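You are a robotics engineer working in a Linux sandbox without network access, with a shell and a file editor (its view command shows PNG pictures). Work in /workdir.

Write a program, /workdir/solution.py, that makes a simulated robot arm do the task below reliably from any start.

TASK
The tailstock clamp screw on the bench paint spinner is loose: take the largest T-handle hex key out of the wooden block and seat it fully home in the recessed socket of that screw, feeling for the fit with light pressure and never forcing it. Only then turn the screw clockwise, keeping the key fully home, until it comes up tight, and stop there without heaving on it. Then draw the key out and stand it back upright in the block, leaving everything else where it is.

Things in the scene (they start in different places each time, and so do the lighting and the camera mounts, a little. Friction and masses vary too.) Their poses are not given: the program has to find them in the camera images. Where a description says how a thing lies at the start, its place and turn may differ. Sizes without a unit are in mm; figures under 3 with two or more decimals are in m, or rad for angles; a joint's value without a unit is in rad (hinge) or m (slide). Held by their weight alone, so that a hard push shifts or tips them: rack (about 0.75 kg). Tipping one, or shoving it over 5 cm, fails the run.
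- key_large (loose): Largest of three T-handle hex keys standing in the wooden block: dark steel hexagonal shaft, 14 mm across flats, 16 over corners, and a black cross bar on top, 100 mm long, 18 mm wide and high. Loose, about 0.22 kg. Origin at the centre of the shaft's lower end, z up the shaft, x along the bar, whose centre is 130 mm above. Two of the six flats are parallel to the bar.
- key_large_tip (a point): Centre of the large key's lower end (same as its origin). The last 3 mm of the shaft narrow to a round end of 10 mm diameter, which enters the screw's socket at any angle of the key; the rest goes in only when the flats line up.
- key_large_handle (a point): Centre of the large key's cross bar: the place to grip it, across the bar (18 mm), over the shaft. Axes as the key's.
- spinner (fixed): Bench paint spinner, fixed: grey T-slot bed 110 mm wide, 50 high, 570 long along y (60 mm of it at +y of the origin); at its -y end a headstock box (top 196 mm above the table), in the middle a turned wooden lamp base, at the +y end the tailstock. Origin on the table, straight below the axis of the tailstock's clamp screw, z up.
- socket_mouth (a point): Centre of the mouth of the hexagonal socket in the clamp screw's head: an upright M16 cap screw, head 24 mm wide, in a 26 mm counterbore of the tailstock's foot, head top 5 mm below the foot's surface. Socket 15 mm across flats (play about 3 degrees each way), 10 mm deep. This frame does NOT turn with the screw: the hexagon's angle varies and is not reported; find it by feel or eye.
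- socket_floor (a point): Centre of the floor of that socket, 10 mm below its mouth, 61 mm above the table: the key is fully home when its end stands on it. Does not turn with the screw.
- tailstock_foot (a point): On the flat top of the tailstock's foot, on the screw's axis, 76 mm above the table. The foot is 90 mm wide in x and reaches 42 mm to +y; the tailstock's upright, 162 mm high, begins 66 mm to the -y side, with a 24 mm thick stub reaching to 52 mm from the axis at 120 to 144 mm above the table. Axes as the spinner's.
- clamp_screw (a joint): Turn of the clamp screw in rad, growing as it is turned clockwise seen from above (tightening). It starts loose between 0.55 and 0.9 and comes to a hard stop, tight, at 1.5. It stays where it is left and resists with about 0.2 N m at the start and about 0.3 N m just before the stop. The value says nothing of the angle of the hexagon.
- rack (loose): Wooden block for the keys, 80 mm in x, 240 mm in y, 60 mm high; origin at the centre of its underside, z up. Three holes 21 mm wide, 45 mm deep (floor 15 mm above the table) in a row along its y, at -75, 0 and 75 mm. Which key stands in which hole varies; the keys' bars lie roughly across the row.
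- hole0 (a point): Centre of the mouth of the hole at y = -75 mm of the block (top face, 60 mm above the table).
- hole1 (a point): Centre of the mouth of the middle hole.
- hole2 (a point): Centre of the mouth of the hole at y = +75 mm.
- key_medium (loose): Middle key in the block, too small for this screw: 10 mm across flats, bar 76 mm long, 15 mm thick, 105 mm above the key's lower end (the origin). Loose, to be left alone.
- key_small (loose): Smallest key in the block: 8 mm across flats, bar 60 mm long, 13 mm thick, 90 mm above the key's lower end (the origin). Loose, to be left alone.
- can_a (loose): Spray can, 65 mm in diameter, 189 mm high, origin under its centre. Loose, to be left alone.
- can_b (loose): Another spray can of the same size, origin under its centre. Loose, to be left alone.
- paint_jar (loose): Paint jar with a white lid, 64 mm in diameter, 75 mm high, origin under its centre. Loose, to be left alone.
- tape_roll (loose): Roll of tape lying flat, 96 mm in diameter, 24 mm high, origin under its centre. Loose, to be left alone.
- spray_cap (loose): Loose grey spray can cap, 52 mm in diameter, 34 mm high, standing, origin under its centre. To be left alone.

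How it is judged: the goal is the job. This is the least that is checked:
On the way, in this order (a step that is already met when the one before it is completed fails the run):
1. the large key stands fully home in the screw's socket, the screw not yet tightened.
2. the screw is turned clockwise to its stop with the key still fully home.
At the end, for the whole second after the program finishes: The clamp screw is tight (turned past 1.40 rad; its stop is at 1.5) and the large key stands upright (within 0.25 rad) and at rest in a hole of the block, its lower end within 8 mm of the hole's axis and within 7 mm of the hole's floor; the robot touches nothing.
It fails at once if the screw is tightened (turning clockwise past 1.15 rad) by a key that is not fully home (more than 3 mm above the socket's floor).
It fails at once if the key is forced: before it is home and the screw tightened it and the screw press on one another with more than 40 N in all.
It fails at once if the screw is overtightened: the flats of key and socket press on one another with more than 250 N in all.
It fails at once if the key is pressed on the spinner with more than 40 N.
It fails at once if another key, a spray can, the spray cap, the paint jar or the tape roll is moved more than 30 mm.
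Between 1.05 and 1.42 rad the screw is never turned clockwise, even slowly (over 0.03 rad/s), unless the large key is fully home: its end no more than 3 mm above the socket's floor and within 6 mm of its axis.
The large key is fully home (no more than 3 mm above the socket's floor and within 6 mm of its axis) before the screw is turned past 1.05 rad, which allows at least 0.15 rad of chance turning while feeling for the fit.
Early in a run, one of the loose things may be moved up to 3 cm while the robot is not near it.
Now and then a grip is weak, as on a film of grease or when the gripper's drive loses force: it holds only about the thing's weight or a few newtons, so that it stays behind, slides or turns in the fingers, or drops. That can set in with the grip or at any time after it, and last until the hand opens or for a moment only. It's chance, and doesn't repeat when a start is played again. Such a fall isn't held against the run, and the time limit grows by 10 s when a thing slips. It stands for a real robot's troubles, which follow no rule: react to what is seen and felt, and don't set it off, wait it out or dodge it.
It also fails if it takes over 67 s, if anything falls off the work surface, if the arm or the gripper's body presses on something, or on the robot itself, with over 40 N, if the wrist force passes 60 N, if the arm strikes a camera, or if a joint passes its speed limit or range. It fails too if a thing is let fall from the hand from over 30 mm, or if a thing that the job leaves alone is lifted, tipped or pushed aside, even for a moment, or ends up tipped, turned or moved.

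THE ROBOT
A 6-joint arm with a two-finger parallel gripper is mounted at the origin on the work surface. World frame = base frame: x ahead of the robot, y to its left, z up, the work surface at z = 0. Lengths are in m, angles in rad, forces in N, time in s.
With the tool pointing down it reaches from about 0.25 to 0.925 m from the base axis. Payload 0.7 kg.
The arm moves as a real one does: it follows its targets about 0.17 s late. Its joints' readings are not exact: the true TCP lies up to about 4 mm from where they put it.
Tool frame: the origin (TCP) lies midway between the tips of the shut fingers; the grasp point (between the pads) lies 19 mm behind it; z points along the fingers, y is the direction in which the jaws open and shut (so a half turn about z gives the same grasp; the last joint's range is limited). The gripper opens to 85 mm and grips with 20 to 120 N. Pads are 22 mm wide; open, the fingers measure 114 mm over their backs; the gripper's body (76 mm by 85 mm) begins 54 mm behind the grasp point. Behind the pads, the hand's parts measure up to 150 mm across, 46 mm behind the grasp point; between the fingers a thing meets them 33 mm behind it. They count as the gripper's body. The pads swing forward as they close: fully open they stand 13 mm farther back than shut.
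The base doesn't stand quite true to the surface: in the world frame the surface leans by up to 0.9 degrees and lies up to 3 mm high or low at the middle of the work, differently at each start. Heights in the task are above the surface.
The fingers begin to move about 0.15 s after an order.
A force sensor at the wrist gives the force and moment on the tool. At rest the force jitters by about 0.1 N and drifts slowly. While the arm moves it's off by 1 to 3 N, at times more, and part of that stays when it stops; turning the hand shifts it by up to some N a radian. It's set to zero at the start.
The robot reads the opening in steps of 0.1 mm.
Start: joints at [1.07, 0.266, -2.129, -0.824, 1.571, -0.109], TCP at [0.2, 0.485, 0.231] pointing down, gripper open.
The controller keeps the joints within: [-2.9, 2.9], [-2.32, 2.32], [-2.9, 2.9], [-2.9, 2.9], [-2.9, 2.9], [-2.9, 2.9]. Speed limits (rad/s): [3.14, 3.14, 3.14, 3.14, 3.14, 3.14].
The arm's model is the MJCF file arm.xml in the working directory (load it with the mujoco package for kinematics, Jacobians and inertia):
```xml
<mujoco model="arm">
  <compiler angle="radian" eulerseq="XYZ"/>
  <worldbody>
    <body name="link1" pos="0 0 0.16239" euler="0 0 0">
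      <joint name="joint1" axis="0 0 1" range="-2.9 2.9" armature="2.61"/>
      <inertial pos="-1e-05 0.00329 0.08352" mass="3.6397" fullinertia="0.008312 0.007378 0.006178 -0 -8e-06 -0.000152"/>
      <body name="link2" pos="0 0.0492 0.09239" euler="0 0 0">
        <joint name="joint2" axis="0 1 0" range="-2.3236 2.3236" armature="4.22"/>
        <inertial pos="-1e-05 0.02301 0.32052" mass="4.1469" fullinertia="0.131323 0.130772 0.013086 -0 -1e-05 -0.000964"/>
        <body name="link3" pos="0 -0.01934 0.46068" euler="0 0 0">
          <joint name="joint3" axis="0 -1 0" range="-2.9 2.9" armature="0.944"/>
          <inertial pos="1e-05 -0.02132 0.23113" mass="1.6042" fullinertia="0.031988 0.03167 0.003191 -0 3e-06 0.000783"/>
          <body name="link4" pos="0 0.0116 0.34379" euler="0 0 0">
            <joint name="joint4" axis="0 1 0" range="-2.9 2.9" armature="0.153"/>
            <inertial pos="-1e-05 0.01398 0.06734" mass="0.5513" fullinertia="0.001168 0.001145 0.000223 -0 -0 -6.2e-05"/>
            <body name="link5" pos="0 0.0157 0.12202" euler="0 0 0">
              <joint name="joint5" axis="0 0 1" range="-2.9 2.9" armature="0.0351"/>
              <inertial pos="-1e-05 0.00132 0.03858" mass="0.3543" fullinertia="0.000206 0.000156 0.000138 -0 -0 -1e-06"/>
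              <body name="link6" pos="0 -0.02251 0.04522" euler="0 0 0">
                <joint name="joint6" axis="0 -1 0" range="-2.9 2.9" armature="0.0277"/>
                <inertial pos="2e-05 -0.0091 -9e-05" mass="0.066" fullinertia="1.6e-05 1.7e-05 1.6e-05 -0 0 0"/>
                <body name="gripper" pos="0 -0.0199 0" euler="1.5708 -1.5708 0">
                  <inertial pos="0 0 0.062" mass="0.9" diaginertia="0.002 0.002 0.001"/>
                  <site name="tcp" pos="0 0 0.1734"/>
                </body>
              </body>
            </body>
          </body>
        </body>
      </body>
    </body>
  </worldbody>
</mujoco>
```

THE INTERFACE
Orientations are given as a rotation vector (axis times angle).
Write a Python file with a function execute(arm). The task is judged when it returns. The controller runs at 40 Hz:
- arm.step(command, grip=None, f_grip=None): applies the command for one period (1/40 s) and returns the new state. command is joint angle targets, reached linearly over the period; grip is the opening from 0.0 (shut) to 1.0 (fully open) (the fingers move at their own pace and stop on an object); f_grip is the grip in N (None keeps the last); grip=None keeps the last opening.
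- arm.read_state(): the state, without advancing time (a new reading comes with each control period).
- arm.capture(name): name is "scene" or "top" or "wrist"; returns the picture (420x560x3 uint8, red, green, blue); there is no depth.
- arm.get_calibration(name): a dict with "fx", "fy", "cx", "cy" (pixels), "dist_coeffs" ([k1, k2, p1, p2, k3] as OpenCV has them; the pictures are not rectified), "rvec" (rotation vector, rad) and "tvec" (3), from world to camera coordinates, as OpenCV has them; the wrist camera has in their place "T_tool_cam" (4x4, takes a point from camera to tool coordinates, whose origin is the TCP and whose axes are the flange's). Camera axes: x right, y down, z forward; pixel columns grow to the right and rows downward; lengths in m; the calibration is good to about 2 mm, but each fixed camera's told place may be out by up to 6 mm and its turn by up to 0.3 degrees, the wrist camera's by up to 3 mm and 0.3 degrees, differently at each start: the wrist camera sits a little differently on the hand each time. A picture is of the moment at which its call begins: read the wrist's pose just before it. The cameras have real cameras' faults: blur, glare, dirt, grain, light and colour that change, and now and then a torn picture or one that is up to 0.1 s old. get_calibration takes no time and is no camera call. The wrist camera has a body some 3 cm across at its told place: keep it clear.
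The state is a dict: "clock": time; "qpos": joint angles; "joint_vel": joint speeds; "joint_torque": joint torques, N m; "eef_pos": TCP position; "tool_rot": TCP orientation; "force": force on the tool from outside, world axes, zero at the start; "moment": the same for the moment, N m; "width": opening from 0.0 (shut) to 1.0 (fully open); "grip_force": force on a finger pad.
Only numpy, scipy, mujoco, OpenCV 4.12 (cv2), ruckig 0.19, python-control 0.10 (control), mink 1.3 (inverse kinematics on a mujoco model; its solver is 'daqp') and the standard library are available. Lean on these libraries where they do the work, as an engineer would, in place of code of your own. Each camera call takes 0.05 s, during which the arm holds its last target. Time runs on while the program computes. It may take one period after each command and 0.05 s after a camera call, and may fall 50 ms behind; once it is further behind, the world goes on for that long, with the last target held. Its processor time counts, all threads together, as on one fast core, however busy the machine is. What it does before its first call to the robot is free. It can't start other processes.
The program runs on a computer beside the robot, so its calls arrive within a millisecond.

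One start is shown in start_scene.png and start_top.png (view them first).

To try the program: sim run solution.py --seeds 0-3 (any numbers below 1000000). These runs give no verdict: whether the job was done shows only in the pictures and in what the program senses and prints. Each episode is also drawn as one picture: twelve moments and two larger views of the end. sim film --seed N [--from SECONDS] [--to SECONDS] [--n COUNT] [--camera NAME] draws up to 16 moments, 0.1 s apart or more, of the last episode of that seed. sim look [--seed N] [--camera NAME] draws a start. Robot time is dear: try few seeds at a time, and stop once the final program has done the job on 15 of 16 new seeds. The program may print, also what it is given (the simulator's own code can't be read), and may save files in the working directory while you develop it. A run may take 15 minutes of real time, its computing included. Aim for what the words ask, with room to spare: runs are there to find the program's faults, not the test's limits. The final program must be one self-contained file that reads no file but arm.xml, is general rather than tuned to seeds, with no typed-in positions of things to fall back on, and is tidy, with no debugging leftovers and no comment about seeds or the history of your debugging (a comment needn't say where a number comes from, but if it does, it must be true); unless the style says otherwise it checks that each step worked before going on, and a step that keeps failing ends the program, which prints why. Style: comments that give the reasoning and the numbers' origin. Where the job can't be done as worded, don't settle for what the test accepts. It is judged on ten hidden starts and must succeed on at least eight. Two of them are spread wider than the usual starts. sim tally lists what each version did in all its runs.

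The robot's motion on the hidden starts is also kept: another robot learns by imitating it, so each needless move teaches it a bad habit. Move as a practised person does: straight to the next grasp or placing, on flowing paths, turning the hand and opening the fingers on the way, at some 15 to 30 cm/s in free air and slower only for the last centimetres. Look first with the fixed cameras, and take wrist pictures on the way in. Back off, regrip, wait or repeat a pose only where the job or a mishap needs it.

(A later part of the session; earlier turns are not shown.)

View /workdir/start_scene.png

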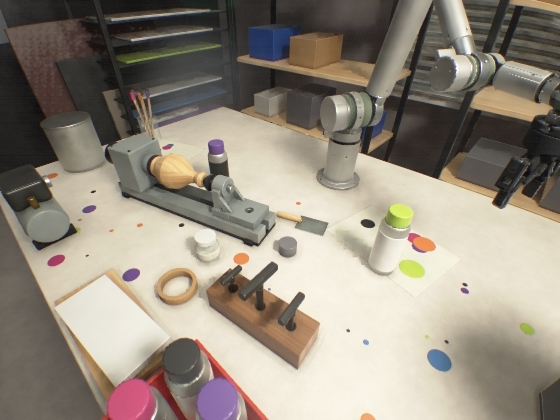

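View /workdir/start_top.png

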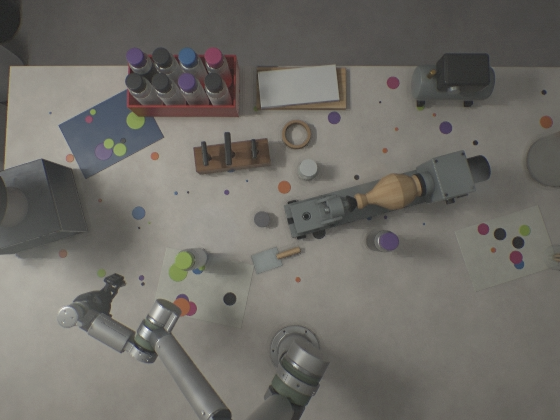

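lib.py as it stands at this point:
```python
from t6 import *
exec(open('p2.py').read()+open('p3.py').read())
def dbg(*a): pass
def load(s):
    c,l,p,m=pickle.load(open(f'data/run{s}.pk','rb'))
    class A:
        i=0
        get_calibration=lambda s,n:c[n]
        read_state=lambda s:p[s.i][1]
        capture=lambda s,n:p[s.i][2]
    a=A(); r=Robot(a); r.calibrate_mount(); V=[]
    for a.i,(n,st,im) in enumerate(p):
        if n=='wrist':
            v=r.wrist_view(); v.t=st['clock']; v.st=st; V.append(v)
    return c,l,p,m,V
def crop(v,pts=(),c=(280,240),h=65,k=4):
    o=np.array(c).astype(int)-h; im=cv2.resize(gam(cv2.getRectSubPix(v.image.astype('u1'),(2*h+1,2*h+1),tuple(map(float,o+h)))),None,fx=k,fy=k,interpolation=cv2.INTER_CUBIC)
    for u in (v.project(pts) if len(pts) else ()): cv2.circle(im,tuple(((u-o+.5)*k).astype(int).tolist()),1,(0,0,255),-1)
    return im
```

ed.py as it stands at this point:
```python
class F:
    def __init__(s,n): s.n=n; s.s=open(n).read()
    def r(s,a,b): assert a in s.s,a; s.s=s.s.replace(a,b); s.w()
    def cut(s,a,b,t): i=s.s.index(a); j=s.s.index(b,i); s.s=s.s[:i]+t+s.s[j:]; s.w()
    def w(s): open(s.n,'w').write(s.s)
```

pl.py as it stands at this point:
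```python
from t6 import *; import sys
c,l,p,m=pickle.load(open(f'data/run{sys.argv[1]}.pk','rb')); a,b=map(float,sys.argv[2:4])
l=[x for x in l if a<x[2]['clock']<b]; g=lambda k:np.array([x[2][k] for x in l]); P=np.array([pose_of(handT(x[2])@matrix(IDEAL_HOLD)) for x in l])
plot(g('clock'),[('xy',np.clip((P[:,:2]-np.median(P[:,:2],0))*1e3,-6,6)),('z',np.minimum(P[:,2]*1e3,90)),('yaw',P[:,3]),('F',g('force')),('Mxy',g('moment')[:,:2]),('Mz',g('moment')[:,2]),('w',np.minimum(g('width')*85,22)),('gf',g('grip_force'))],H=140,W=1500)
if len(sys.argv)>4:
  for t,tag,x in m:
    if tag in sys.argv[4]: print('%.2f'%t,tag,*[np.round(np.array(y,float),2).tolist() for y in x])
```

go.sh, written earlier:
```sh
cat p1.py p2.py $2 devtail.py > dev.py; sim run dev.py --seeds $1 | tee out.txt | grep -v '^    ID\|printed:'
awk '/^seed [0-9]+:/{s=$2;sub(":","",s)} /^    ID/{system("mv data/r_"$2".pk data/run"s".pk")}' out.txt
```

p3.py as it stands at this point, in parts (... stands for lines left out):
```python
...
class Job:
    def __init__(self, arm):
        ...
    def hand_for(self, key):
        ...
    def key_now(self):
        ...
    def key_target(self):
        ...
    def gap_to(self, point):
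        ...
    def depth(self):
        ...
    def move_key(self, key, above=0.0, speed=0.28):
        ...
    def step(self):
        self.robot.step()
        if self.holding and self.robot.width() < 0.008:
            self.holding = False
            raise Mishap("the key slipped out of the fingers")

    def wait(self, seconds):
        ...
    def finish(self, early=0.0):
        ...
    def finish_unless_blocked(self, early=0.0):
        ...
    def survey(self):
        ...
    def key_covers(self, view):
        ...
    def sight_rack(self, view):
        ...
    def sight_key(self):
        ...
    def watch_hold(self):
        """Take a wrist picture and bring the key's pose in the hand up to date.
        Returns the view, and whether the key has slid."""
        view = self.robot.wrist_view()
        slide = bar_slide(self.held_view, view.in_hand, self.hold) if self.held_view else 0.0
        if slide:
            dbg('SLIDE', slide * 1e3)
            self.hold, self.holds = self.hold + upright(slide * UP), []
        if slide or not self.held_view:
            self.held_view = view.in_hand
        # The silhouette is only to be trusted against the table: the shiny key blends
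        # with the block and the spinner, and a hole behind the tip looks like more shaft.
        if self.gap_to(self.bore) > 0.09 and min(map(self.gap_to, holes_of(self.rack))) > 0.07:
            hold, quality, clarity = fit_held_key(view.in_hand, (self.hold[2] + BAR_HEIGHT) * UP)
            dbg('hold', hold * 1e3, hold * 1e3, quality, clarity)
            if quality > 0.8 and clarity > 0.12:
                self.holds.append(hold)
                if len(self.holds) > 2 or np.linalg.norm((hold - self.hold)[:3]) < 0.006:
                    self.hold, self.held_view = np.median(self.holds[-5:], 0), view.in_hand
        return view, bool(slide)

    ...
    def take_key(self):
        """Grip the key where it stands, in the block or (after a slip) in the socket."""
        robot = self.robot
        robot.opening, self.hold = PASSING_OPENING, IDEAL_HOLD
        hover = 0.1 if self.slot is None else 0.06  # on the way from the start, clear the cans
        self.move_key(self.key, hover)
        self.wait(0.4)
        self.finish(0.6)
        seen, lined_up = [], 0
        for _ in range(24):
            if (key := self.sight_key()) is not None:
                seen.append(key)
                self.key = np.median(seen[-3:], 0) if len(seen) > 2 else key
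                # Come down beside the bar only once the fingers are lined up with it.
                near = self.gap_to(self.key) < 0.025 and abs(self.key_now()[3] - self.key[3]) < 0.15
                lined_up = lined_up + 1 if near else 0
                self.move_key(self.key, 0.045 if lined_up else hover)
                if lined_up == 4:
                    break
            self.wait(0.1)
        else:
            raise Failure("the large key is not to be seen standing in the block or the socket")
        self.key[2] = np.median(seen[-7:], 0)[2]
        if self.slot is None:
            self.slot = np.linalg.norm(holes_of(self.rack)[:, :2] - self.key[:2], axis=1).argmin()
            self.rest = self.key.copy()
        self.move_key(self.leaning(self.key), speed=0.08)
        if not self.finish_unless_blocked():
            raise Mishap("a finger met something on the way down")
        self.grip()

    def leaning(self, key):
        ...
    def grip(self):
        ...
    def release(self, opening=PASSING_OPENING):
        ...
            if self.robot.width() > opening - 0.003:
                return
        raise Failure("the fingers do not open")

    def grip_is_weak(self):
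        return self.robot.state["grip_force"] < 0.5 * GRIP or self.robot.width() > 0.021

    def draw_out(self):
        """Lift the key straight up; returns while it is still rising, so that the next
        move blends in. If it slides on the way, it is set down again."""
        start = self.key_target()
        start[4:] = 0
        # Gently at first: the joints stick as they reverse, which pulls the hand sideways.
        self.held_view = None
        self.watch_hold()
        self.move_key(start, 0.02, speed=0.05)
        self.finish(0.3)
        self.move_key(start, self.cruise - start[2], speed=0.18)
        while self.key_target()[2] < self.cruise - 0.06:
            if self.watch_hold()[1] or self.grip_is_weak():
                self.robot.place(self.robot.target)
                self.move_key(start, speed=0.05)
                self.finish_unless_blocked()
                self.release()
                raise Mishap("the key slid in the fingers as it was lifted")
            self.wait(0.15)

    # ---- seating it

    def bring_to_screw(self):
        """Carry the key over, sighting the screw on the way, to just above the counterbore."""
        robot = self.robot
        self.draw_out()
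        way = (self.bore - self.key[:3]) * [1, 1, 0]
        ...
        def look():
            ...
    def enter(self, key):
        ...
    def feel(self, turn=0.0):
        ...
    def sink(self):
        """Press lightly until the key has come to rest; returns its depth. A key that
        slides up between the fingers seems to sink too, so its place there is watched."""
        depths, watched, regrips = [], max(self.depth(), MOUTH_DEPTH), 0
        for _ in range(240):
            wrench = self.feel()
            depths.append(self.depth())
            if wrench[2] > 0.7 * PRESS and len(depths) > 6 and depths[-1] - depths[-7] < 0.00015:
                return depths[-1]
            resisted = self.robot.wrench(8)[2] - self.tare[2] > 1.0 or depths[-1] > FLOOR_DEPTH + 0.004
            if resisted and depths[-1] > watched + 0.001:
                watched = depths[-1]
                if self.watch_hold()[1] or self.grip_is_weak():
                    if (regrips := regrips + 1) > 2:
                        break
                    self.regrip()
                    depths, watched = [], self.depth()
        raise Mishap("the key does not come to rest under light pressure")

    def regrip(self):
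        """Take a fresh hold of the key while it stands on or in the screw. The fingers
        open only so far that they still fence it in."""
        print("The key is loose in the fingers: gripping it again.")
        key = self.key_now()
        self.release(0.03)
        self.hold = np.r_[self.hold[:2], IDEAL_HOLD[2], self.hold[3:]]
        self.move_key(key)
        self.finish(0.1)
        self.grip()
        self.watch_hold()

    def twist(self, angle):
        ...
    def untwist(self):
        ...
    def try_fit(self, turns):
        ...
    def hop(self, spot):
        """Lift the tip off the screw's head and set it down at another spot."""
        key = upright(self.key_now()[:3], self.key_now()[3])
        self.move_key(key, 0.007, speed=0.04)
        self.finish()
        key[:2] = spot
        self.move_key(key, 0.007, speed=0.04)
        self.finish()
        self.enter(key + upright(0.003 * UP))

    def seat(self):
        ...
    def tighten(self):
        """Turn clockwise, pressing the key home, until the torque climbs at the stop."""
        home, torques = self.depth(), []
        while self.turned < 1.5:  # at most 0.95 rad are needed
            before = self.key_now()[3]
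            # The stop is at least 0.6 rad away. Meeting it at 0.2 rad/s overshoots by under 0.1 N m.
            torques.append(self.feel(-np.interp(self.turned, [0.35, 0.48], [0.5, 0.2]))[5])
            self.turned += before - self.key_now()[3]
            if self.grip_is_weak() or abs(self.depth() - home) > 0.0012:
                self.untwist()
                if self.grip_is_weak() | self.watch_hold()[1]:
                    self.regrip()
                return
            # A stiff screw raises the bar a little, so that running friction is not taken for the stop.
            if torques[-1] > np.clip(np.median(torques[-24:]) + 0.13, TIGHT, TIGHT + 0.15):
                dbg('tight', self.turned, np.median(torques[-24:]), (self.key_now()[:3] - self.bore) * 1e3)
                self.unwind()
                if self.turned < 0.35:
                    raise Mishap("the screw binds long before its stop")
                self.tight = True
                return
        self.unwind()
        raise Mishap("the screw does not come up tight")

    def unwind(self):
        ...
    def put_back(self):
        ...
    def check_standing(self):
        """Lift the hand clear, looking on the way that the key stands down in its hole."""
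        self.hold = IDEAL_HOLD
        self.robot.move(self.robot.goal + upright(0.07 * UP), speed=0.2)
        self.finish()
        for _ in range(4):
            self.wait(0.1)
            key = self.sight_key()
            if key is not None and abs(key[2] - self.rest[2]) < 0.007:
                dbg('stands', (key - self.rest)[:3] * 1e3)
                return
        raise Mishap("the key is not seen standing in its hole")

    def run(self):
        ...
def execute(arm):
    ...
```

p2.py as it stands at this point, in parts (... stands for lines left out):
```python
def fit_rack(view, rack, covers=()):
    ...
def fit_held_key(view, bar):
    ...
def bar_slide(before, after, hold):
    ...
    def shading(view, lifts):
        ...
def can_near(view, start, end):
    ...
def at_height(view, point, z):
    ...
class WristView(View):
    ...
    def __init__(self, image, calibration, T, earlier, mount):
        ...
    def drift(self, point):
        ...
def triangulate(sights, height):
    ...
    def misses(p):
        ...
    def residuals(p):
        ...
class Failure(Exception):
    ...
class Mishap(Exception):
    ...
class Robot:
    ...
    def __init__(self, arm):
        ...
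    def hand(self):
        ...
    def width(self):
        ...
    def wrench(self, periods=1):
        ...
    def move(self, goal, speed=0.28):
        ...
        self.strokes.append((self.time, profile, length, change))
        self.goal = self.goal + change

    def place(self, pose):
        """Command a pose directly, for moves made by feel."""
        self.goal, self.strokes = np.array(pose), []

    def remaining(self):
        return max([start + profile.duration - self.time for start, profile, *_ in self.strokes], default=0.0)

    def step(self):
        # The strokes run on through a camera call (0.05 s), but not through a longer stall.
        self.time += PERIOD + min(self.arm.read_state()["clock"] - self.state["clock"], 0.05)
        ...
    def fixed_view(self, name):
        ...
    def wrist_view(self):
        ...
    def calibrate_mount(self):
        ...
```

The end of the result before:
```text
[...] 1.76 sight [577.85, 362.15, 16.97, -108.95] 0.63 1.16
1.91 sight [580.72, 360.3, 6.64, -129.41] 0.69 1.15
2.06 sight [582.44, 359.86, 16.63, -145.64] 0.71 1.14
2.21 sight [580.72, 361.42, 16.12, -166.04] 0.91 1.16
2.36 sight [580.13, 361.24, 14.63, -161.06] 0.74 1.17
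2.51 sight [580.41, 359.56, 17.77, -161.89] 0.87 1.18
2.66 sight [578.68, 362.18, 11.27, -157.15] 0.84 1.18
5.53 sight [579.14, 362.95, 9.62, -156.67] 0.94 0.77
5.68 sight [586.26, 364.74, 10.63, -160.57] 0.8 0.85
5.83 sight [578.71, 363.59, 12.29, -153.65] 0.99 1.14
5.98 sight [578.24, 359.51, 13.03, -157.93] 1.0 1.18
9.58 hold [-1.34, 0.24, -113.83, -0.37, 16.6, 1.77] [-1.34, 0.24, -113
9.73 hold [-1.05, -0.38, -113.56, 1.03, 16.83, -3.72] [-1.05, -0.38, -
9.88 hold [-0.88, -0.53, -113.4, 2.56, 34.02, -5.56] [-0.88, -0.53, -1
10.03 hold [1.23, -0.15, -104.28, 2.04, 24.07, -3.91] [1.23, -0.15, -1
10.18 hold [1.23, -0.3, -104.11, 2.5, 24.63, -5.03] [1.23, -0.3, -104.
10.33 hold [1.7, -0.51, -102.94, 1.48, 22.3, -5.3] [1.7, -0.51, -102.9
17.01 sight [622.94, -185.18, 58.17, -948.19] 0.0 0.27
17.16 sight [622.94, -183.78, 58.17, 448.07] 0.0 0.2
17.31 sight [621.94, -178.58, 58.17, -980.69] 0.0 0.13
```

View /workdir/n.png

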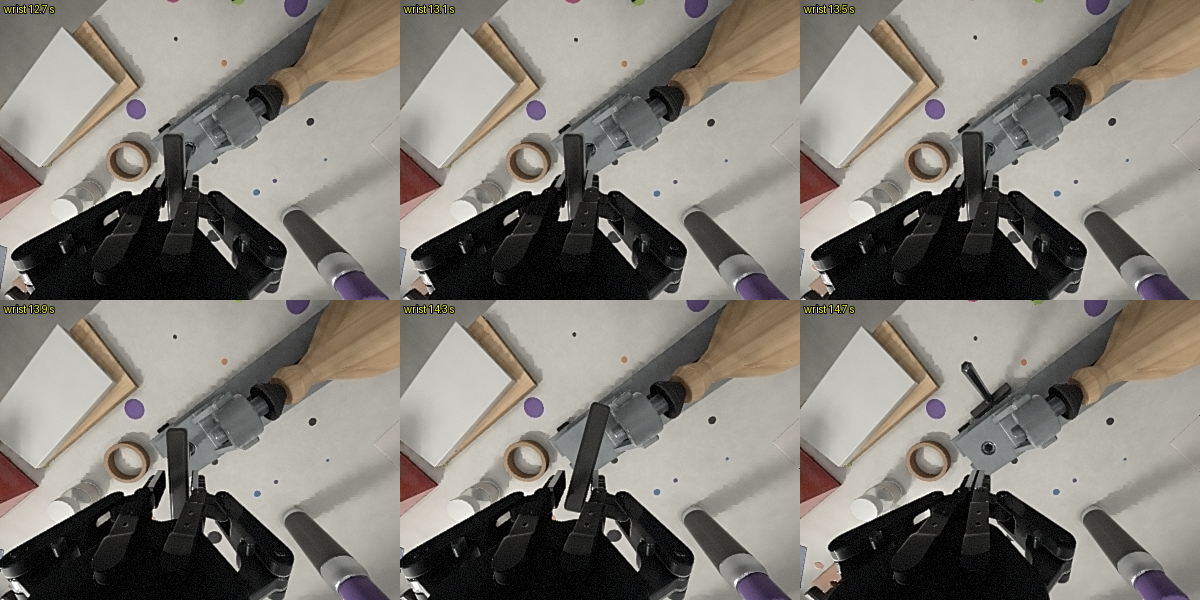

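```bash
cd /workdir; cat > t11.py <<'E'
from lib import *
np.set_printoptions(precision=1); I=[]
for s in (0,3,4,5,6,7,8,9,10):
    c,l,p,m,V=load(s); print('seed',s)
    for v in V:
        if v.st['grip_force']>40 and v.hand[2,3]>.22 and np.linalg.norm(v.drift(v.eye-.3*UP))>.1 and v.t<12:
            h,q,cl=fit_held_key(v.in_hand,.019*UP); T=matrix(h); P,N=outline(v.in_hand,T,[BAR,SHAFT],[SHUT_FINGERS]); uv=v.in_hand.project(apply(T,P))
            o=sample(v.light,np.stack([uv+k*N for k in (3,6)])); i=sample(v.light,(uv-2*N)[None])
            print('%.1f'%v.t,h[:3]*1e3,'q%.2f c%.2f spread %.2f rel %.2f con %.2f'%(q,cl,np.ptp(np.percentile(o,[10,90])),np.percentile(o,15)-np.percentile(v.light[120:240,180:380],80),np.percentile(o[0]-i,20)))
            if s==10: I.append(crop(v.in_hand,apply(T,P),(265,220),40,4))
mont(I,5)
E
python t11.py
```

View /workdir/m.png

```text
seed 0
5.3 [  21.9    0.6 -113.2] q0.68 c0.46 spread 0.55 rel -0.51 con 0.37
5.5 [   1.6    0.9 -110. ] q0.92 c0.30 spread 0.56 rel -0.51 con 0.34
5.6 [   1.7    0.9 -110.1] q0.87 c0.22 spread 0.53 rel -0.45 con 0.35
5.8 [   1.2    1.  -110.2] q0.87 c0.12 spread 0.51 rel -0.47 con 0.48
5.9 [   1.1    1.1 -110.2] q0.92 c0.23 spread 0.49 rel -0.45 con 0.53
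6.1 [   1.1    1.2 -110.3] q0.95 c0.46 spread 0.51 rel -0.47 con 0.64
6.2 [   1.2    1.3 -110.3] q0.91 c0.40 spread 0.52 rel -0.48 con 0.61
seed 3
5.0 [  17.6    0.1 -117. ] q0.84 c0.79 spread 0.46 rel -0.62 con 0.22
5.1 [   1.6    0.8 -113.8] q0.92 c0.51 spread 0.38 rel -0.55 con 0.22
5.2 [   1.     0.7 -113.3] q0.85 c0.14 spread 0.69 rel -0.72 con 0.14
5.4 [   1.2    0.4 -113.8] q0.99 c0.29 spread 0.57 rel -0.63 con 0.28
5.5 [  -1.2    0.2 -122.3] q0.91 c0.83 spread 0.76 rel -0.69 con 0.42
5.7 [   0.5    0.8 -114.4] q0.97 c0.84 spread 0.59 rel -0.56 con 0.23
5.8 [   0.8    0.9 -113.6] q1.00 c0.85 spread 0.04 rel -0.02 con 0.69
6.0 [   0.7    0.9 -113.7] q1.00 c0.83 spread 0.06 rel -0.03 con 0.69
6.2 [   0.6    0.9 -113.7] q1.00 c0.83 spread 0.02 rel -0.01 con 0.69
6.3 [   0.7    0.9 -113.7] q1.00 c0.94 spread 0.21 rel -0.04 con 0.67
6.5 [   0.8    0.9 -113.6] q0.97 c1.11 spread 0.04 rel -0.02 con 0.67
6.6 [   0.4    1.  -113.5] q1.00 c0.72 spread 0.62 rel -0.54 con 0.63
6.8 [   0.7    1.1 -113.5] q0.95 c0.99 spread 0.50 rel -0.46 con 0.61
seed 4
5.3 [  20.2   -0.3 -117.7] q0.77 c0.68 spread 0.38 rel -0.66 con 0.39
5.5 [  -0.7   -0.6 -113.2] q0.97 c0.64 spread 0.61 rel -0.68 con 0.34
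5.6 [  -0.6   -0.6 -112.9] q0.96 c0.30 spread 0.66 rel -0.66 con 0.37
5.8 [  -0.8   -0.6 -113. ] q0.96 c0.51 spread 0.66 rel -0.67 con 0.50
5.9 [  -0.9    0.3 -113.3] q0.92 c0.90 spread 0.63 rel -0.57 con 0.69
6.1 [  -1.     0.2 -113.2] q1.00 c0.91 spread 0.17 rel -0.05 con 0.67
6.4 [  -1.1   -0.4 -115.9] q0.80 c0.35 spread 0.67 rel -0.64 con 0.63
6.5 [  -1.3   -0.3 -116.3] q0.92 c0.62 spread 0.67 rel -0.66 con 0.66
6.7 [  -1.4    0.2 -116.4] q0.94 c0.98 spread 0.59 rel -0.58 con 0.75
6.8 [  -1.     0.3 -116.3] q0.95 c1.06 spread 0.37 rel -0.33 con 0.72
7.0 [  -1.3   -0.1 -115.8] q0.95 c0.69 spread 0.66 rel -0.54 con 0.67
seed 5
5.3 [  14.5    0.  -113.4] q0.71 c0.59 spread 0.31 rel -0.64 con 0.38
5.4 [   0.1    0.1 -110.4] q0.82 c0.58 spread 0.61 rel -0.78 con 0.26
5.6 [   0.3    0.3 -110.3] q0.95 c0.56 spread 0.32 rel -0.62 con 0.46
5.7 [   1.4    1.6 -109.9] q0.94 c0.13 spread 1.04 rel -0.96 con 0.22
5.9 [   9.3    0.8 -113. ] q0.86 c0.34 spread 1.19 rel -0.70 con 0.30
6.0 [  -0.4    0.7 -110.3] q0.89 c0.79 spread 0.85 rel -0.49 con 0.62
6.2 [  -0.6    0.6 -110.5] q0.88 c0.80 spread 0.86 rel -0.78 con 0.50
6.3 [  -0.6    0.9 -110.5] q0.96 c0.77 spread 0.39 rel -0.10 con 0.62
6.5 [  -0.4    0.8 -110.4] q0.83 c0.47 spread 0.57 rel -0.39 con 0.65
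6.6 [  -0.7    0.7 -110.3] q0.88 c0.70 spread 0.67 rel -0.55 con 0.57
6.8 [  -0.5    0.6 -110.6] q0.83 c1.04 spread 0.60 rel -0.52 con 0.71
6.9 [  -0.3    0.9 -110.2] q0.94 c0.78 spread 0.76 rel -0.68 con 0.54
seed 6
5.5 [  -0.    -0.  -110.7] q0.86 c0.40 spread 0.61 rel -0.47 con 0.46
5.7 [  -1.    -1.1 -110. ] q0.83 c0.35 spread 0.66 rel -0.58 con 0.40
5.8 [   0.2    0.4 -110.6] q0.88 c0.46 spread 0.42 rel -0.49 con 0.28
6.0 [   0.4    0.3 -110.8] q0.92 c0.46 spread 0.90 rel -0.80 con 0.32
6.2 [  -0.9   -0.5 -110.5] q0.95 c0.60 spread 0.27 rel -0.25 con 0.46
6.3 [  -1.1   -0.3 -110.6] q0.86 c0.79 spread 0.63 rel -0.45 con 0.45
6.5 [  -1.2    0.1 -111. ] q0.98 c0.95 spread 0.60 rel -0.44 con 0.47
6.6 [  -1.1   -0.3 -110.7] q0.98 c1.00 spread 0.37 rel -0.23 con 0.51
seed 7
5.2 [  18.5   -0.5 -112.4] q0.74 c0.78 spread 0.49 rel -0.39 con 0.59
5.4 [   2.1   -0.2 -108.9] q0.99 c0.48 spread 0.47 rel -0.41 con 0.44
5.5 [   0.9   -0.8 -109.5] q0.68 c0.14 spread 0.71 rel -0.96 con 0.10
5.7 [   3.     1.2 -109.2] q0.84 c0.07 spread 0.74 rel -1.02 con 0.04
5.8 [   2.     1.  -110.2] q0.77 c0.08 spread 0.72 rel -0.91 con 0.16
6.0 [   1.8    1.3 -118.2] q0.90 c0.24 spread 0.88 rel -0.75 con 0.28
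6.1 [   2.3    1.2 -110.7] q0.94 c0.24 spread 0.89 rel -0.74 con 0.24
6.3 [   3.4    1.7 -110. ] q0.93 c0.19 spread 0.87 rel -0.77 con 0.19
6.4 [   2.5    1.  -109.8] q1.00 c0.80 spread 0.51 rel -0.45 con 0.51
6.6 [   1.8    0.9 -110. ] q0.84 c0.70 spread 0.91 rel -0.60 con 0.55
6.7 [   1.8    0.1 -109.9] q0.82 c0.56 spread 0.95 rel -0.73 con 0.37
seed 8
5.4 [  17.1   -1.3 -116.1] q0.78 c0.64 spread 0.91 rel -0.84 con 0.39
5.5 [   0.2   -0.4 -112.4] q0.94 c0.41 spread 0.83 rel -0.83 con 0.41
5.7 [  -0.5   -1.2 -112.8] q0.81 c0.30 spread 0.89 rel -0.72 con 0.30
5.8 [  -0.5   -1.5 -112.7] q0.96 c0.41 spread 0.70 rel -0.59 con 0.41
6.0 [  -0.8   -0.6 -113.8] q0.88 c0.69 spread 0.73 rel -0.67 con 0.27
6.1 [  -0.8   -0.5 -112.9] q1.00 c0.83 spread 0.54 rel -0.50 con 0.54
6.3 [  -0.5   -0.3 -112.4] q0.95 c0.95 spread 0.20 rel -0.07 con 0.72
6.4 [  -0.6   -0.3 -112.5] q0.97 c1.10 spread 0.13 rel -0.06 con 0.77
6.6 [  -0.7   -0.3 -112.4] q0.99 c1.30 spread 0.05 rel -0.03 con 0.79
6.7 [  -0.8   -0.4 -112.3] q1.00 c1.39 spread 0.23 rel -0.18 con 0.78
seed 9
5.5 [  14.7   -0.6 -116.7] q0.60 c0.72 spread 0.55 rel -0.57 con 0.30
5.7 [  -2.9   -0.7 -113.3] q0.81 c0.45 spread 0.54 rel -0.46 con 0.27
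5.8 [  -3.1   -1.1 -113.3] q0.81 c0.28 spread 0.58 rel -0.58 con 0.22
6.0 [  -3.3   -1.2 -113.4] q0.89 c0.38 spread 0.60 rel -0.57 con 0.29
6.1 [  -3.7   -0.3 -114.2] q0.68 c0.87 spread 0.64 rel -0.58 con 0.32
6.2 [  -3.    -0.3 -113.3] q1.00 c0.85 spread 0.39 rel -0.32 con 0.47
6.4 [  -0.8    0.1 -117.8] q0.93 c0.94 spread 0.18 rel -0.05 con 0.60
6.5 [  -1.1    0.1 -117.7] q0.93 c1.14 spread 0.05 rel -0.02 con 0.61
6.7 [  -1.4   -0.  -117.5] q0.99 c0.87 spread 0.50 rel -0.34 con 0.61
seed 10
8.6 [  20.2   -0.6 -107.3] q0.77 c0.95 spread 0.27 rel -0.46 con 0.24
8.8 [  -0.8   -0.1 -113.7] q0.76 c0.62 spread 0.46 rel -0.57 con 0.21
8.9 [  -0.5   -0.  -113.2] q0.77 c0.33 spread 0.72 rel -0.89 con 0.15
9.1 [  -1.5   -0.2 -113.7] q0.72 c0.49 spread 0.57 rel -0.62 con 0.27
9.2 [   0.1    1.9 -113.6] q0.73 c-0.05 spread 0.63 rel -1.05 con 0.00
9.4 [  14.3   -0.7 -117. ] q0.78 c0.11 spread 0.40 rel -0.65 con 0.17
9.5 [  -1.3    0.2 -113.8] q0.78 c0.30 spread 0.78 rel -0.74 con 0.21
9.7 [  -1.    -0.4 -113.6] q0.81 c0.44 spread 0.73 rel -0.67 con 0.23
9.8 [  -0.7   -0.8 -112.7] q0.79 c0.84 spread 0.68 rel -0.62 con 0.24
10.0 [   1.4   -0.2 -103.8] q0.91 c0.87 spread 0.54 rel -0.48 con 0.34
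10.1 [   1.4   -0.4 -103.8] q0.99 c0.86 spread 0.08 rel -0.03 con 0.56
10.3 [   1.3   -0.3 -103.8] q1.00 c0.95 spread 0.55 rel -0.33 con 0.48
10.4 [   1.3   -0.2 -103.8] q0.89 c1.17 spread 0.59 rel -0.42 con 0.58
10.6 [   1.4   -0.1 -103.8] q0.94 c0.74 spread 0.67 rel -0.57 con 0.49
```

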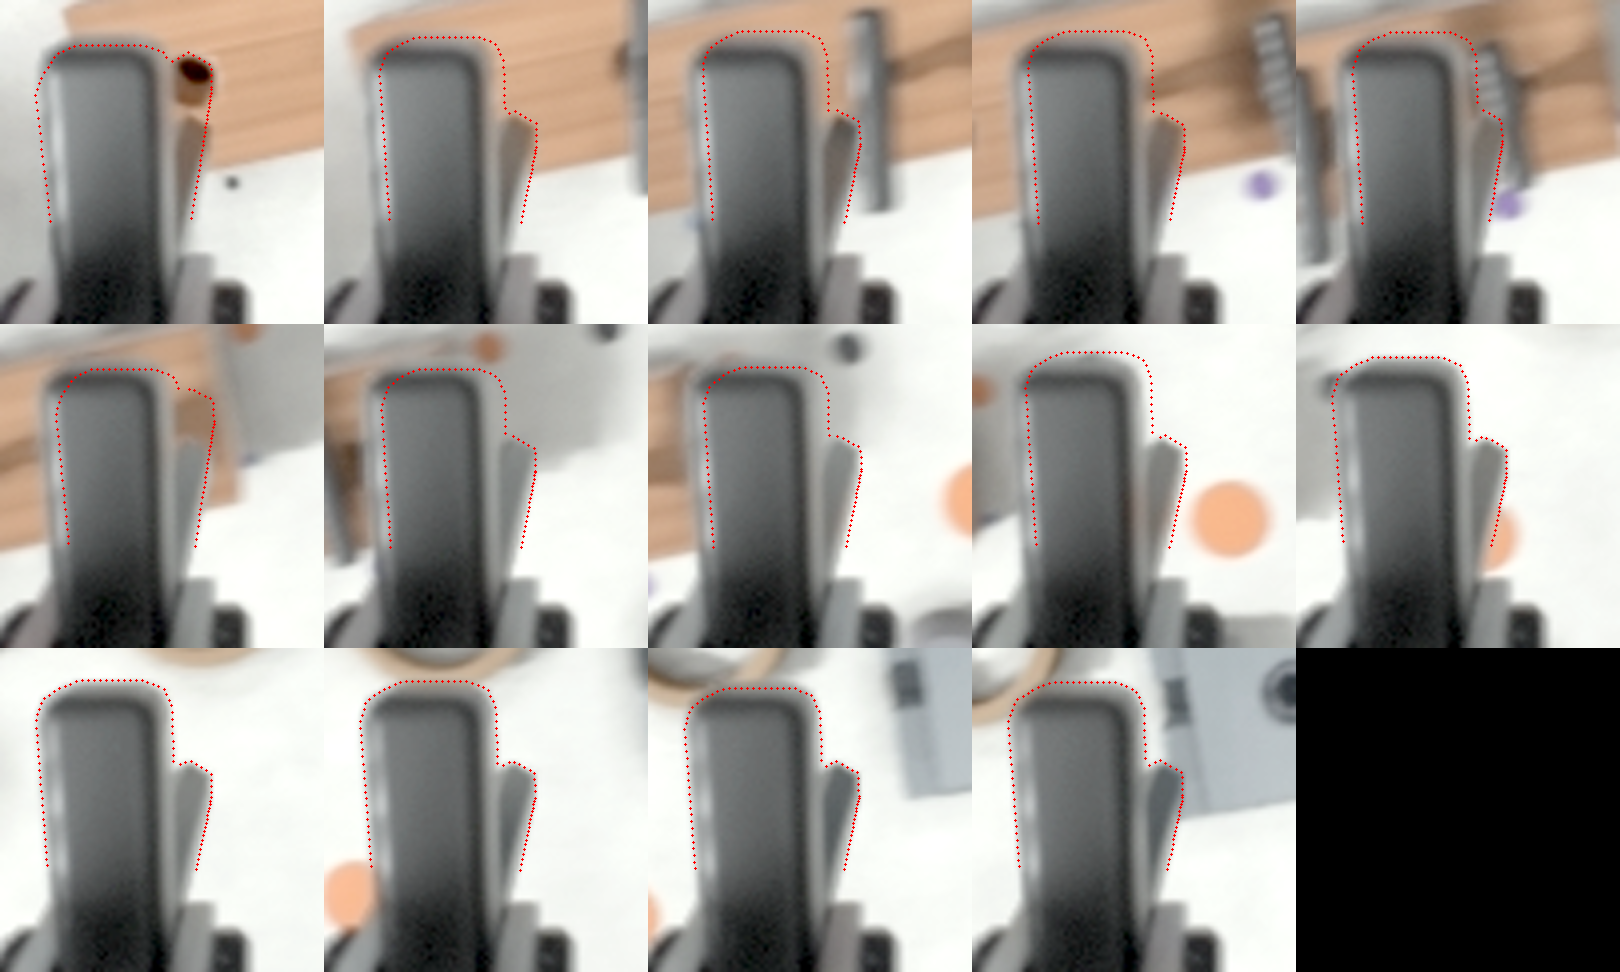

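```bash
cd /workdir; python - <<'E'
from ed import F
f=F('p3.py')
f.cut("        if self.gap_to(self.bore) > 0.09","        return view, bool",'''        if self.gap_to(self.bore) > 0.06 and min(map(self.gap_to, holes_of(self.rack))) > 0.06:
            hold, quality, clarity = fit_held_key(view.in_hand, (self.hold[2] + BAR_HEIGHT) * UP)
            dbg('hold', hold * 1e3, quality, clarity)
            if quality > 0.8 and clarity > 0.12:
                self.holds = [*self.holds[-6:], (quality, hold)]
                if len(self.holds) > 2 or np.linalg.norm((hold - self.hold)[:3]) < 0.006:
                    best = sorted(self.holds, key=lambda fit: -fit[0])[:3]
                    self.hold = np.median([pose for _, pose in best], 0) if len(best) == 3 else hold
                    self.held_view = view.in_hand
''')
f.r('''            self.holding = False
            raise Mishap("the key slipped out of the fingers")
''','''            self.holding, self.at_screw = False, self.gap_to(self.bore) < 0.03
            self.robot.halt()
            if not self.at_screw and self.gap_to(self.rest) > 0.05:
                self.finish()
                raise Failure("the key slipped out on the way and fell; a lying key cannot be taken up")
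            raise Mishap("the key slipped out of the fingers")
        if self.holding and self.grip_is_weak():
            self.holds = []
''')
f.r('''        robot.opening, self.hold = PASSING_OPENING, IDEAL_HOLD
''','''        robot.opening, self.hold = PASSING_OPENING, IDEAL_HOLD
        if self.at_screw:
            self.key = upright(self.bore - FLOOR_DEPTH * UP, self.key_now()[3])
''')
f.cut("    def regrip","    def twist","")
f.cut("    def draw_out","    # ---- seating",'''    def regrip(self, key=None):
        """Take a fresh hold of a key whose tip is supported. If it is down in a hole, at
        the given pose, the hand moves back to mid-bar height meanwhile. Anywhere else it
        would topple within half a second, so the fingers only flick open and shut."""
        print("The key is loose in the fingers: gripping it again.")
        if key is None:
            self.robot.opening = 0.028
            self.wait(0.1)
            self.robot.opening = 0.0
            self.wait(0.15)  # the fingers' delay
        else:
            self.release(0.03)
            self.hold = np.r_[self.hold[:2], IDEAL_HOLD[2], self.hold[3:]]
            self.move_key(key)
            self.finish()
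        self.grip()
        self.watch_hold()

    def draw_out(self):
        """Lift the key straight up; returns while it is still rising, so that the next
        move blends in. If it comes loose, it is set down and gripped again."""
        start = self.key_now() * [1, 1, 1, 1, 0, 0]
        # With its tip below this height the key stands by itself.
        safe = self.bore[2] - HOME_DEPTH + 0.001 if self.at_screw else self.rest[2] + HOLE_DEPTH / 2
        self.held_view = None
        self.watch_hold()
        for _ in range(3):
            # Gently at first: the joints stick as they reverse, which pulls the hand sideways.
            self.move_key(start, 0.02, speed=0.05)
            self.finish(0.3)
            self.move_key(start, self.cruise - start[2], speed=0.18)
            while not (self.grip_is_weak() or self.watch_hold()[1]):
                self.wait(0.15)
                if self.key_target()[2] > self.cruise - 0.06:
                    return
            self.robot.place(pose_of(self.robot.hand()))
            self.move_key(start, speed=0.03)
            self.finish_unless_blocked()
            self.wait(0.2)
            self.watch_hold()
            self.regrip(start if self.key_now()[2] < safe else None)
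        raise Failure("the key keeps sliding in the fingers")

''')
f.r('''                    self.regrip()
                    depths''','''                    self.regrip(self.key_now() if self.depth() > HOME_DEPTH and slid else None)
                    depths''')
f.r('''                if self.watch_hold()[1] or self.grip_is_weak():
                    if (regrips''','''                if (slid := self.watch_hold()[1]) or self.grip_is_weak():
                    if (regrips''')
f.r('''                    self.regrip()
                return''','''                    self.regrip(self.key_now())
                return''')
f.r('''        self.robot.move(self.robot.goal + upright(0.07 * UP), speed=0.2)
''','''        self.robot.opening = PASSING_OPENING
        self.move_key(self.rest, 0.07, speed=0.2)
''')
f.r('raise Mishap("the key is not seen standing in its hole")','raise Failure("the screw is tight, but the key is not seen standing in its hole")')
f.r("abs(key[2] - self.rest[2]) < 0.007","abs(key[2] - self.rest[2]) < 0.01")
f=F('p2.py')
f.r('''    def remaining(''','''    def halt(self):
        self.place(self.target)

    def remaining(''')
f=F('p3.py'); f.r('''                self.finish()
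                raise Failure("the key slipped''','''                raise Failure("the key slipped''')
E
sh go.sh 10-11 inj_weak.py; python pl.py 10 3 50
```

```text
seed 10: stopped at 9.28 s: the program stopped with an error, or used up its computing time (9.28 s, 0.08 s of it while the program computed)
  peaks (forces smoothed over 0.04 s; joint_speed as a share of its limit): {'wrist_N': 6.54, 'joint_speed': 0.18}
    Traceback (most recent call last):
      File "/workdir/dev.py", line 1181, in execute
        try: _ex(_A)
             ~~~^^^^
      File "/workdir/dev.py", line 1145, in execute
        Job(arm).run()
        ~~~~~~~~~~~~^^
      File "/workdir/dev.py", line 1128, in run
        self.bring_to_screw()
        ~~~~~~~~~~~~~~~~~~~^^
      File "/workdir/dev.py", line 894, in bring_to_screw
        dbg('tri', self.bore * 1e3, guess[2] * 1e3, agreeing, len(sights), 'hex', abs(phase), 'hold', self.hold * 1e3, len(self.holds), np.std(self.holds[-11:] or [self.hold], 0)[:3] * 1e3)
                                                                                                                                        ~~~~~~^^^^^^^^^^^^^^^^^^^^^^^^^^^^^^^^^^^^
    ValueError: setting an array element with a sequence. The requested array has an inhomogeneous shape after 2 dimensions. The detected shape was (5, 2) + inhomogeneous part.
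    0.23 survey 2.15 0.69 [0.58, 0.29, 0.03] [0.58, 0.36, -0.17] [0.63, -0.19, 0.08] 0.15
    2.66 off 1.25 -1.58 16.12
    3.86 INJECT lift
    The key is loose in the fingers: gripping it again.
    peak Mz 0.01
seed 11: stopped at 8.68 s: the program stopped with an error, or used up its computing time (8.68 s, 0.08 s of it while the program computed)
  peaks (forces smoothed over 0.04 s; joint_speed as a share of its limit): {'wrist_N': 7.73, 'joint_speed': 0.22}
    Traceback (most recent call last):
      File "/workdir/dev.py", line 1181, in execute
        try: _ex(_A)
             ~~~^^^^
      File "/workdir/dev.py", line 1145, in execute
        Job(arm).run()
        ~~~~~~~~~~~~^^
      File "/workdir/dev.py", line 1128, in run
        self.bring_to_screw()
        ~~~~~~~~~~~~~~~~~~~^^
      File "/workdir/dev.py", line 894, in bring_to_screw
        dbg('tri', self.bore * 1e3, guess[2] * 1e3, agreeing, len(sights), 'hex', abs(phase), 'hold', self.hold * 1e3, len(self.holds), np.std(self.holds[-11:] or [self.hold], 0)[:3] * 1e3)
                                                                                                                                        ~~~~~~^^^^^^^^^^^^^^^^^^^^^^^^^^^^^^^^^^^^
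    ValueError: setting an array element with a sequence. The requested array has an inhomogeneous shape after 2 dimensions. The detected shape was (7, 2) + inhomogeneous part.
    0.23 survey 1.79 0.71 [0.41, 0.34, 0.09] [0.41, 0.35, 0.2] [0.43, -0.17, 0.08] 0.15
    2.11 off 0.32 0.98 12.79
    3.38 INJECT lift
    The key is loose in the fingers: gripping it again.
    peak Mz 0.01
seed 10 drawn, picture: /workdir/pics/film_30_10.png
seed 11 drawn, picture: /workdir/pics/film_30_11.png
2 run
```

```bash
cd /workdir; sed -i 's/, np.std(self.holds\[-11:\] or \[self.hold\], 0)\[:3\] \* 1e3//' p3.py; sh go.sh 10-11 inj_weak.py; python pl.py 10 3 50
```

View /workdir/m.png

```text
seed 10: ran (26.95 s)
  peaks (forces smoothed over 0.04 s; joint_speed as a share of its limit): {'wrist_N': 10.08, 'joint_speed': 0.25}
    0.15 survey 2.15 0.69 [0.58, 0.29, 0.03] [0.58, 0.36, -0.17] [0.63, -0.19, 0.08] 0.15
    2.58 off -0.06 -0.97 12.27
    3.80 INJECT lift
    The key is loose in the fingers: gripping it again.
    9.35 tri [636.72, -186.27, 70.33] 73.27 10.0 11.0 hex 0.2 hold [2.14, 0.49, -103.3, 1.44, 11.46, 1.93] 5.0
    10.25 INJECT press
    11.00 sunk [-0.06, 0.2, 5.85] -35.7
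    11.78 twist 0.15 0.15 0.0 -5.54
    11.95 sunk [0.69, -0.11, 5.44] -26.37
    13.28 twist -0.3 -0.3 0.0 -4.03
    13.45 sunk [0.43, -0.37, 3.98] -44.25
    14.18 twist 0.15 0.15 0.0 -3.83
    15.60 tap [-1.69, 0.14, 11.31]
    The key is loose in the fingers: gripping it again.
    Mishap: the key slipped out of the fingers
    Stopped: the large key is not to be seen standing in the block or the socket
    peak Mz 0.02
seed 11: ran (28.92 s)
  peaks (forces smoothed over 0.04 s; joint_speed as a share of its limit): {'wrist_N': 11.65, 'joint_speed': 0.22}
    0.15 survey 1.79 0.71 [0.41, 0.34, 0.09] [0.41, 0.35, 0.2] [0.43, -0.17, 0.08] 0.15
    2.02 off 0.44 0.51 12.48
    3.30 INJECT lift
    4.25 SLIDE -3.0
    The key is loose in the fingers: gripping it again.
    8.60 tri [432.32, -172.73, 72.03] 73.48 9.0 9.0 hex 0.08 hold [-5.66, -0.79, -115.43, 0.12, 8.36, -5.91] 7.0
    9.68 INJECT press
    10.90 sunk [0.54, -0.29, -3.7] -4.2
    11.32 twist 0.15 0.06 0.0 5.75
    The key is loose in the fingers: gripping it again.
    12.15 sunk [0.24, -0.5, -7.54] -0.53
    12.68 twist -0.3 -0.09 1.0 7.92
    12.85 sunk [1.0, -0.42, -7.96] -4.69
    13.43 twist 0.15 0.13 1.0 8.19
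    15.62 tap [-2.58, -0.43, -7.32]
    17.20 tap [6.44, -1.57, -2.65]
    20.30 sunk [1.32, -1.25, -7.3] 2.02
    20.65 twist 1.1 0.05 1.0 7.45
    20.82 sunk [1.2, -1.25, -7.47] 3.69
    21.18 twist 1.1 0.02 1.0 7.47
    21.35 sunk [1.27, -1.12, -7.47] 3.51
    22.02 twist -0.3 -0.16 1.0 7.9
    22.20 sunk [0.97, -0.32, -7.93] -4.52
    Mishap: the key does not go home in the socket
    22.20 INJECT draw
    The key is loose in the fingers: gripping it again.
    Mishap: the key slipped out of the fingers
    Stopped: the large key is not to be seen standing in the block or the socket
    peak Mz 0.09
seed 10 drawn, picture: /workdir/pics/film_32_10.png
seed 11 drawn, picture: /workdir/pics/film_32_11.png
2 run
```

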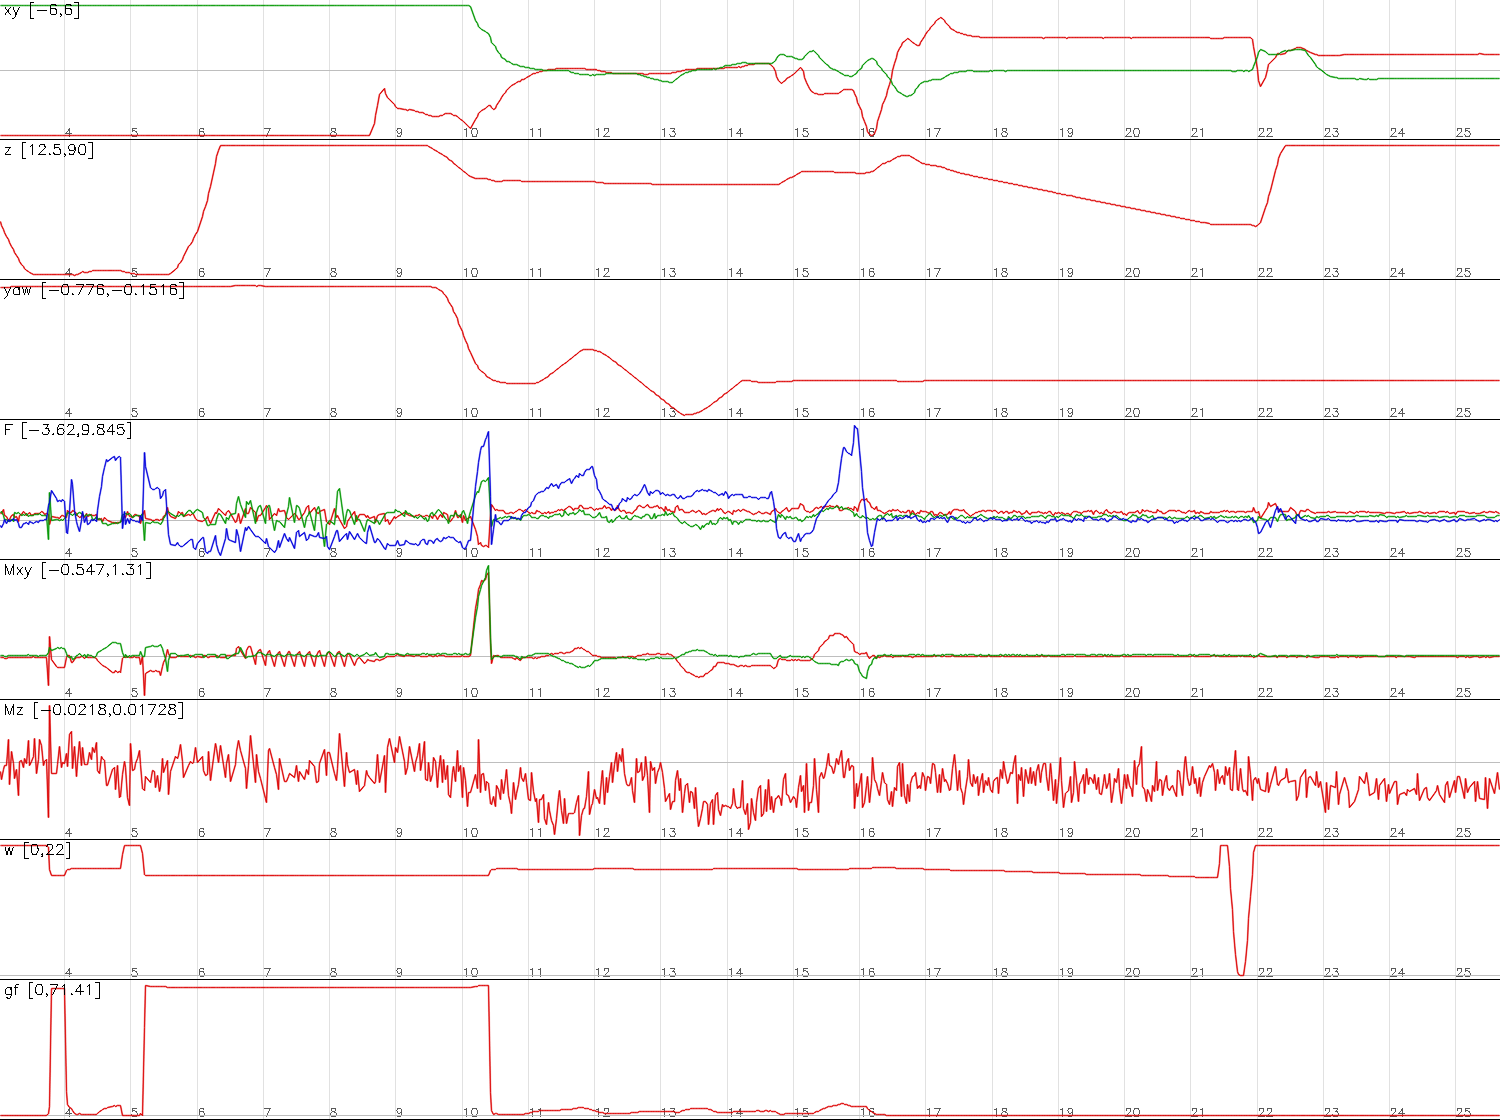

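```bash
cd /workdir; cat > t12.py <<'E'
import lib; from lib import *
np.set_printoptions(precision=1); I=[]; fo=lib.fit_outline; last=[]
def spy(v,so,g,sp,r=(6,3,2),covers=()):
    o=fo(v,so,g,sp,r,covers); last[:]=[v,so,covers,o]; return o
lib.fit_outline=spy
for s in range(12):
    c,l,p,m,V=load(s); v,so,cv,(po,q)=last; T=matrix(po); P=apply(T,outline(v,T,so,cv)[0])
    if s>=8: I+=[crop(v,P,x,35,5) for x in ((178,275),(330,275))]
    L=[x[2] for x in l if x[2]['grip_force']>50]; z0=L[0]['eef_pos'][2]; H=[x['eef_pos'][2] for x in L if x['moment'][2]>.2]; tr=[x[2] for x in m if x[1]=='tri'][0]
    hold=[x for x in tr if np.shape(x)==(6,)][0]
    Z=np.array([x[2][0][2] for x in m if x[1]=='sight'][:7])
    print(s,po[:3]*1e3,round(q,2),'rise %.1f'%((np.median(H or [0])-z0)*1e3-46),'pick %.1f'%(z0*1e3-111),'hold %.1f'%(hold[2]+111),'tri-61 %.1f'%(tr[0][2]-61),Z)
mont(I,4)
E
python t12.py
```

View /workdir/m.png

```text
0 [-1.7 -1.1  3.1] 0.8 rise -2.2 pick 15.3 hold 0.8 tri-61 11.8 [16.9  6.8 12.7 20.9 14.1 14.8 14.3]
1 [-1.   1.8  3.6] 0.79 rise -1.7 pick 14.7 hold -1.4 tri-61 13.8 [13.1 14.1 15.5 14.1 13.6 12.9]
2 [-2.5 -0.6  1.4] 0.74 rise -3.4 pick 14.1 hold -1.1 tri-61 12.4 [14.9 19.2 12.8 13.5 13.3 12.7]
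3 [-1.2  0.   0.9] 0.66 rise -1.0 pick 15.9 hold -3.2 tri-61 11.5 [16.4 20.1 15.3 15.7 14.1 11.8  6.8]
4 [-2.1  0.3 -4.4] 0.58 rise 5.2 pick 14.5 hold -5.3 tri-61 13.4 [14.8 17.8 13.9 17.4 11.7 12.4 11.9]
5 [ 2.9 -0.9  0.7] 0.69 rise -6.1 pick 15.7 hold 0.7 tri-61 12.6 [15.4  4.7  6.6 16.2 14.1 16.  15.2]
6 [-0.1 -1.1  4.3] 0.83 rise 0.2 pick 14.6 hold 0.3 tri-61 16.5 [14.4 18.7  5.5 16.3 13.8 14.1 13.6]
7 [-2.5  1.  -0.7] 0.52 rise -4.3 pick 17.9 hold 0.0 tri-61 17.8 [23.3 19.7 21.6 33.4 17.4 16.9 17. ]
8 [-3.7  1.6 -2.1] 0.52 rise 0.4 pick 15.3 hold -1.8 tri-61 19.7 [11.3 22.2 23.6 17.2 14.5 14.9 14.6]
9 [-1.  -1.2  0.7] 0.67 rise 8.6 pick 14.4 hold -8.1 tri-61 16.2 [20.2 11.5 13.7 13.8 12.  15.4 18.2]
10 [-3.9  2.1 -2.3] 0.54 rise -169.8 pick 12.8 hold 7.7 tri-61 9.3 [11.2  1.7 17.4 17.9 18.  11.7 12.3]
11 [-2.1 -1.1  1.1] 0.81 rise -170.0 pick 13.0 hold -4.4 tri-61 11.0 [12.5 11.4 14.6 12.  16.6 18.   7.5]
```

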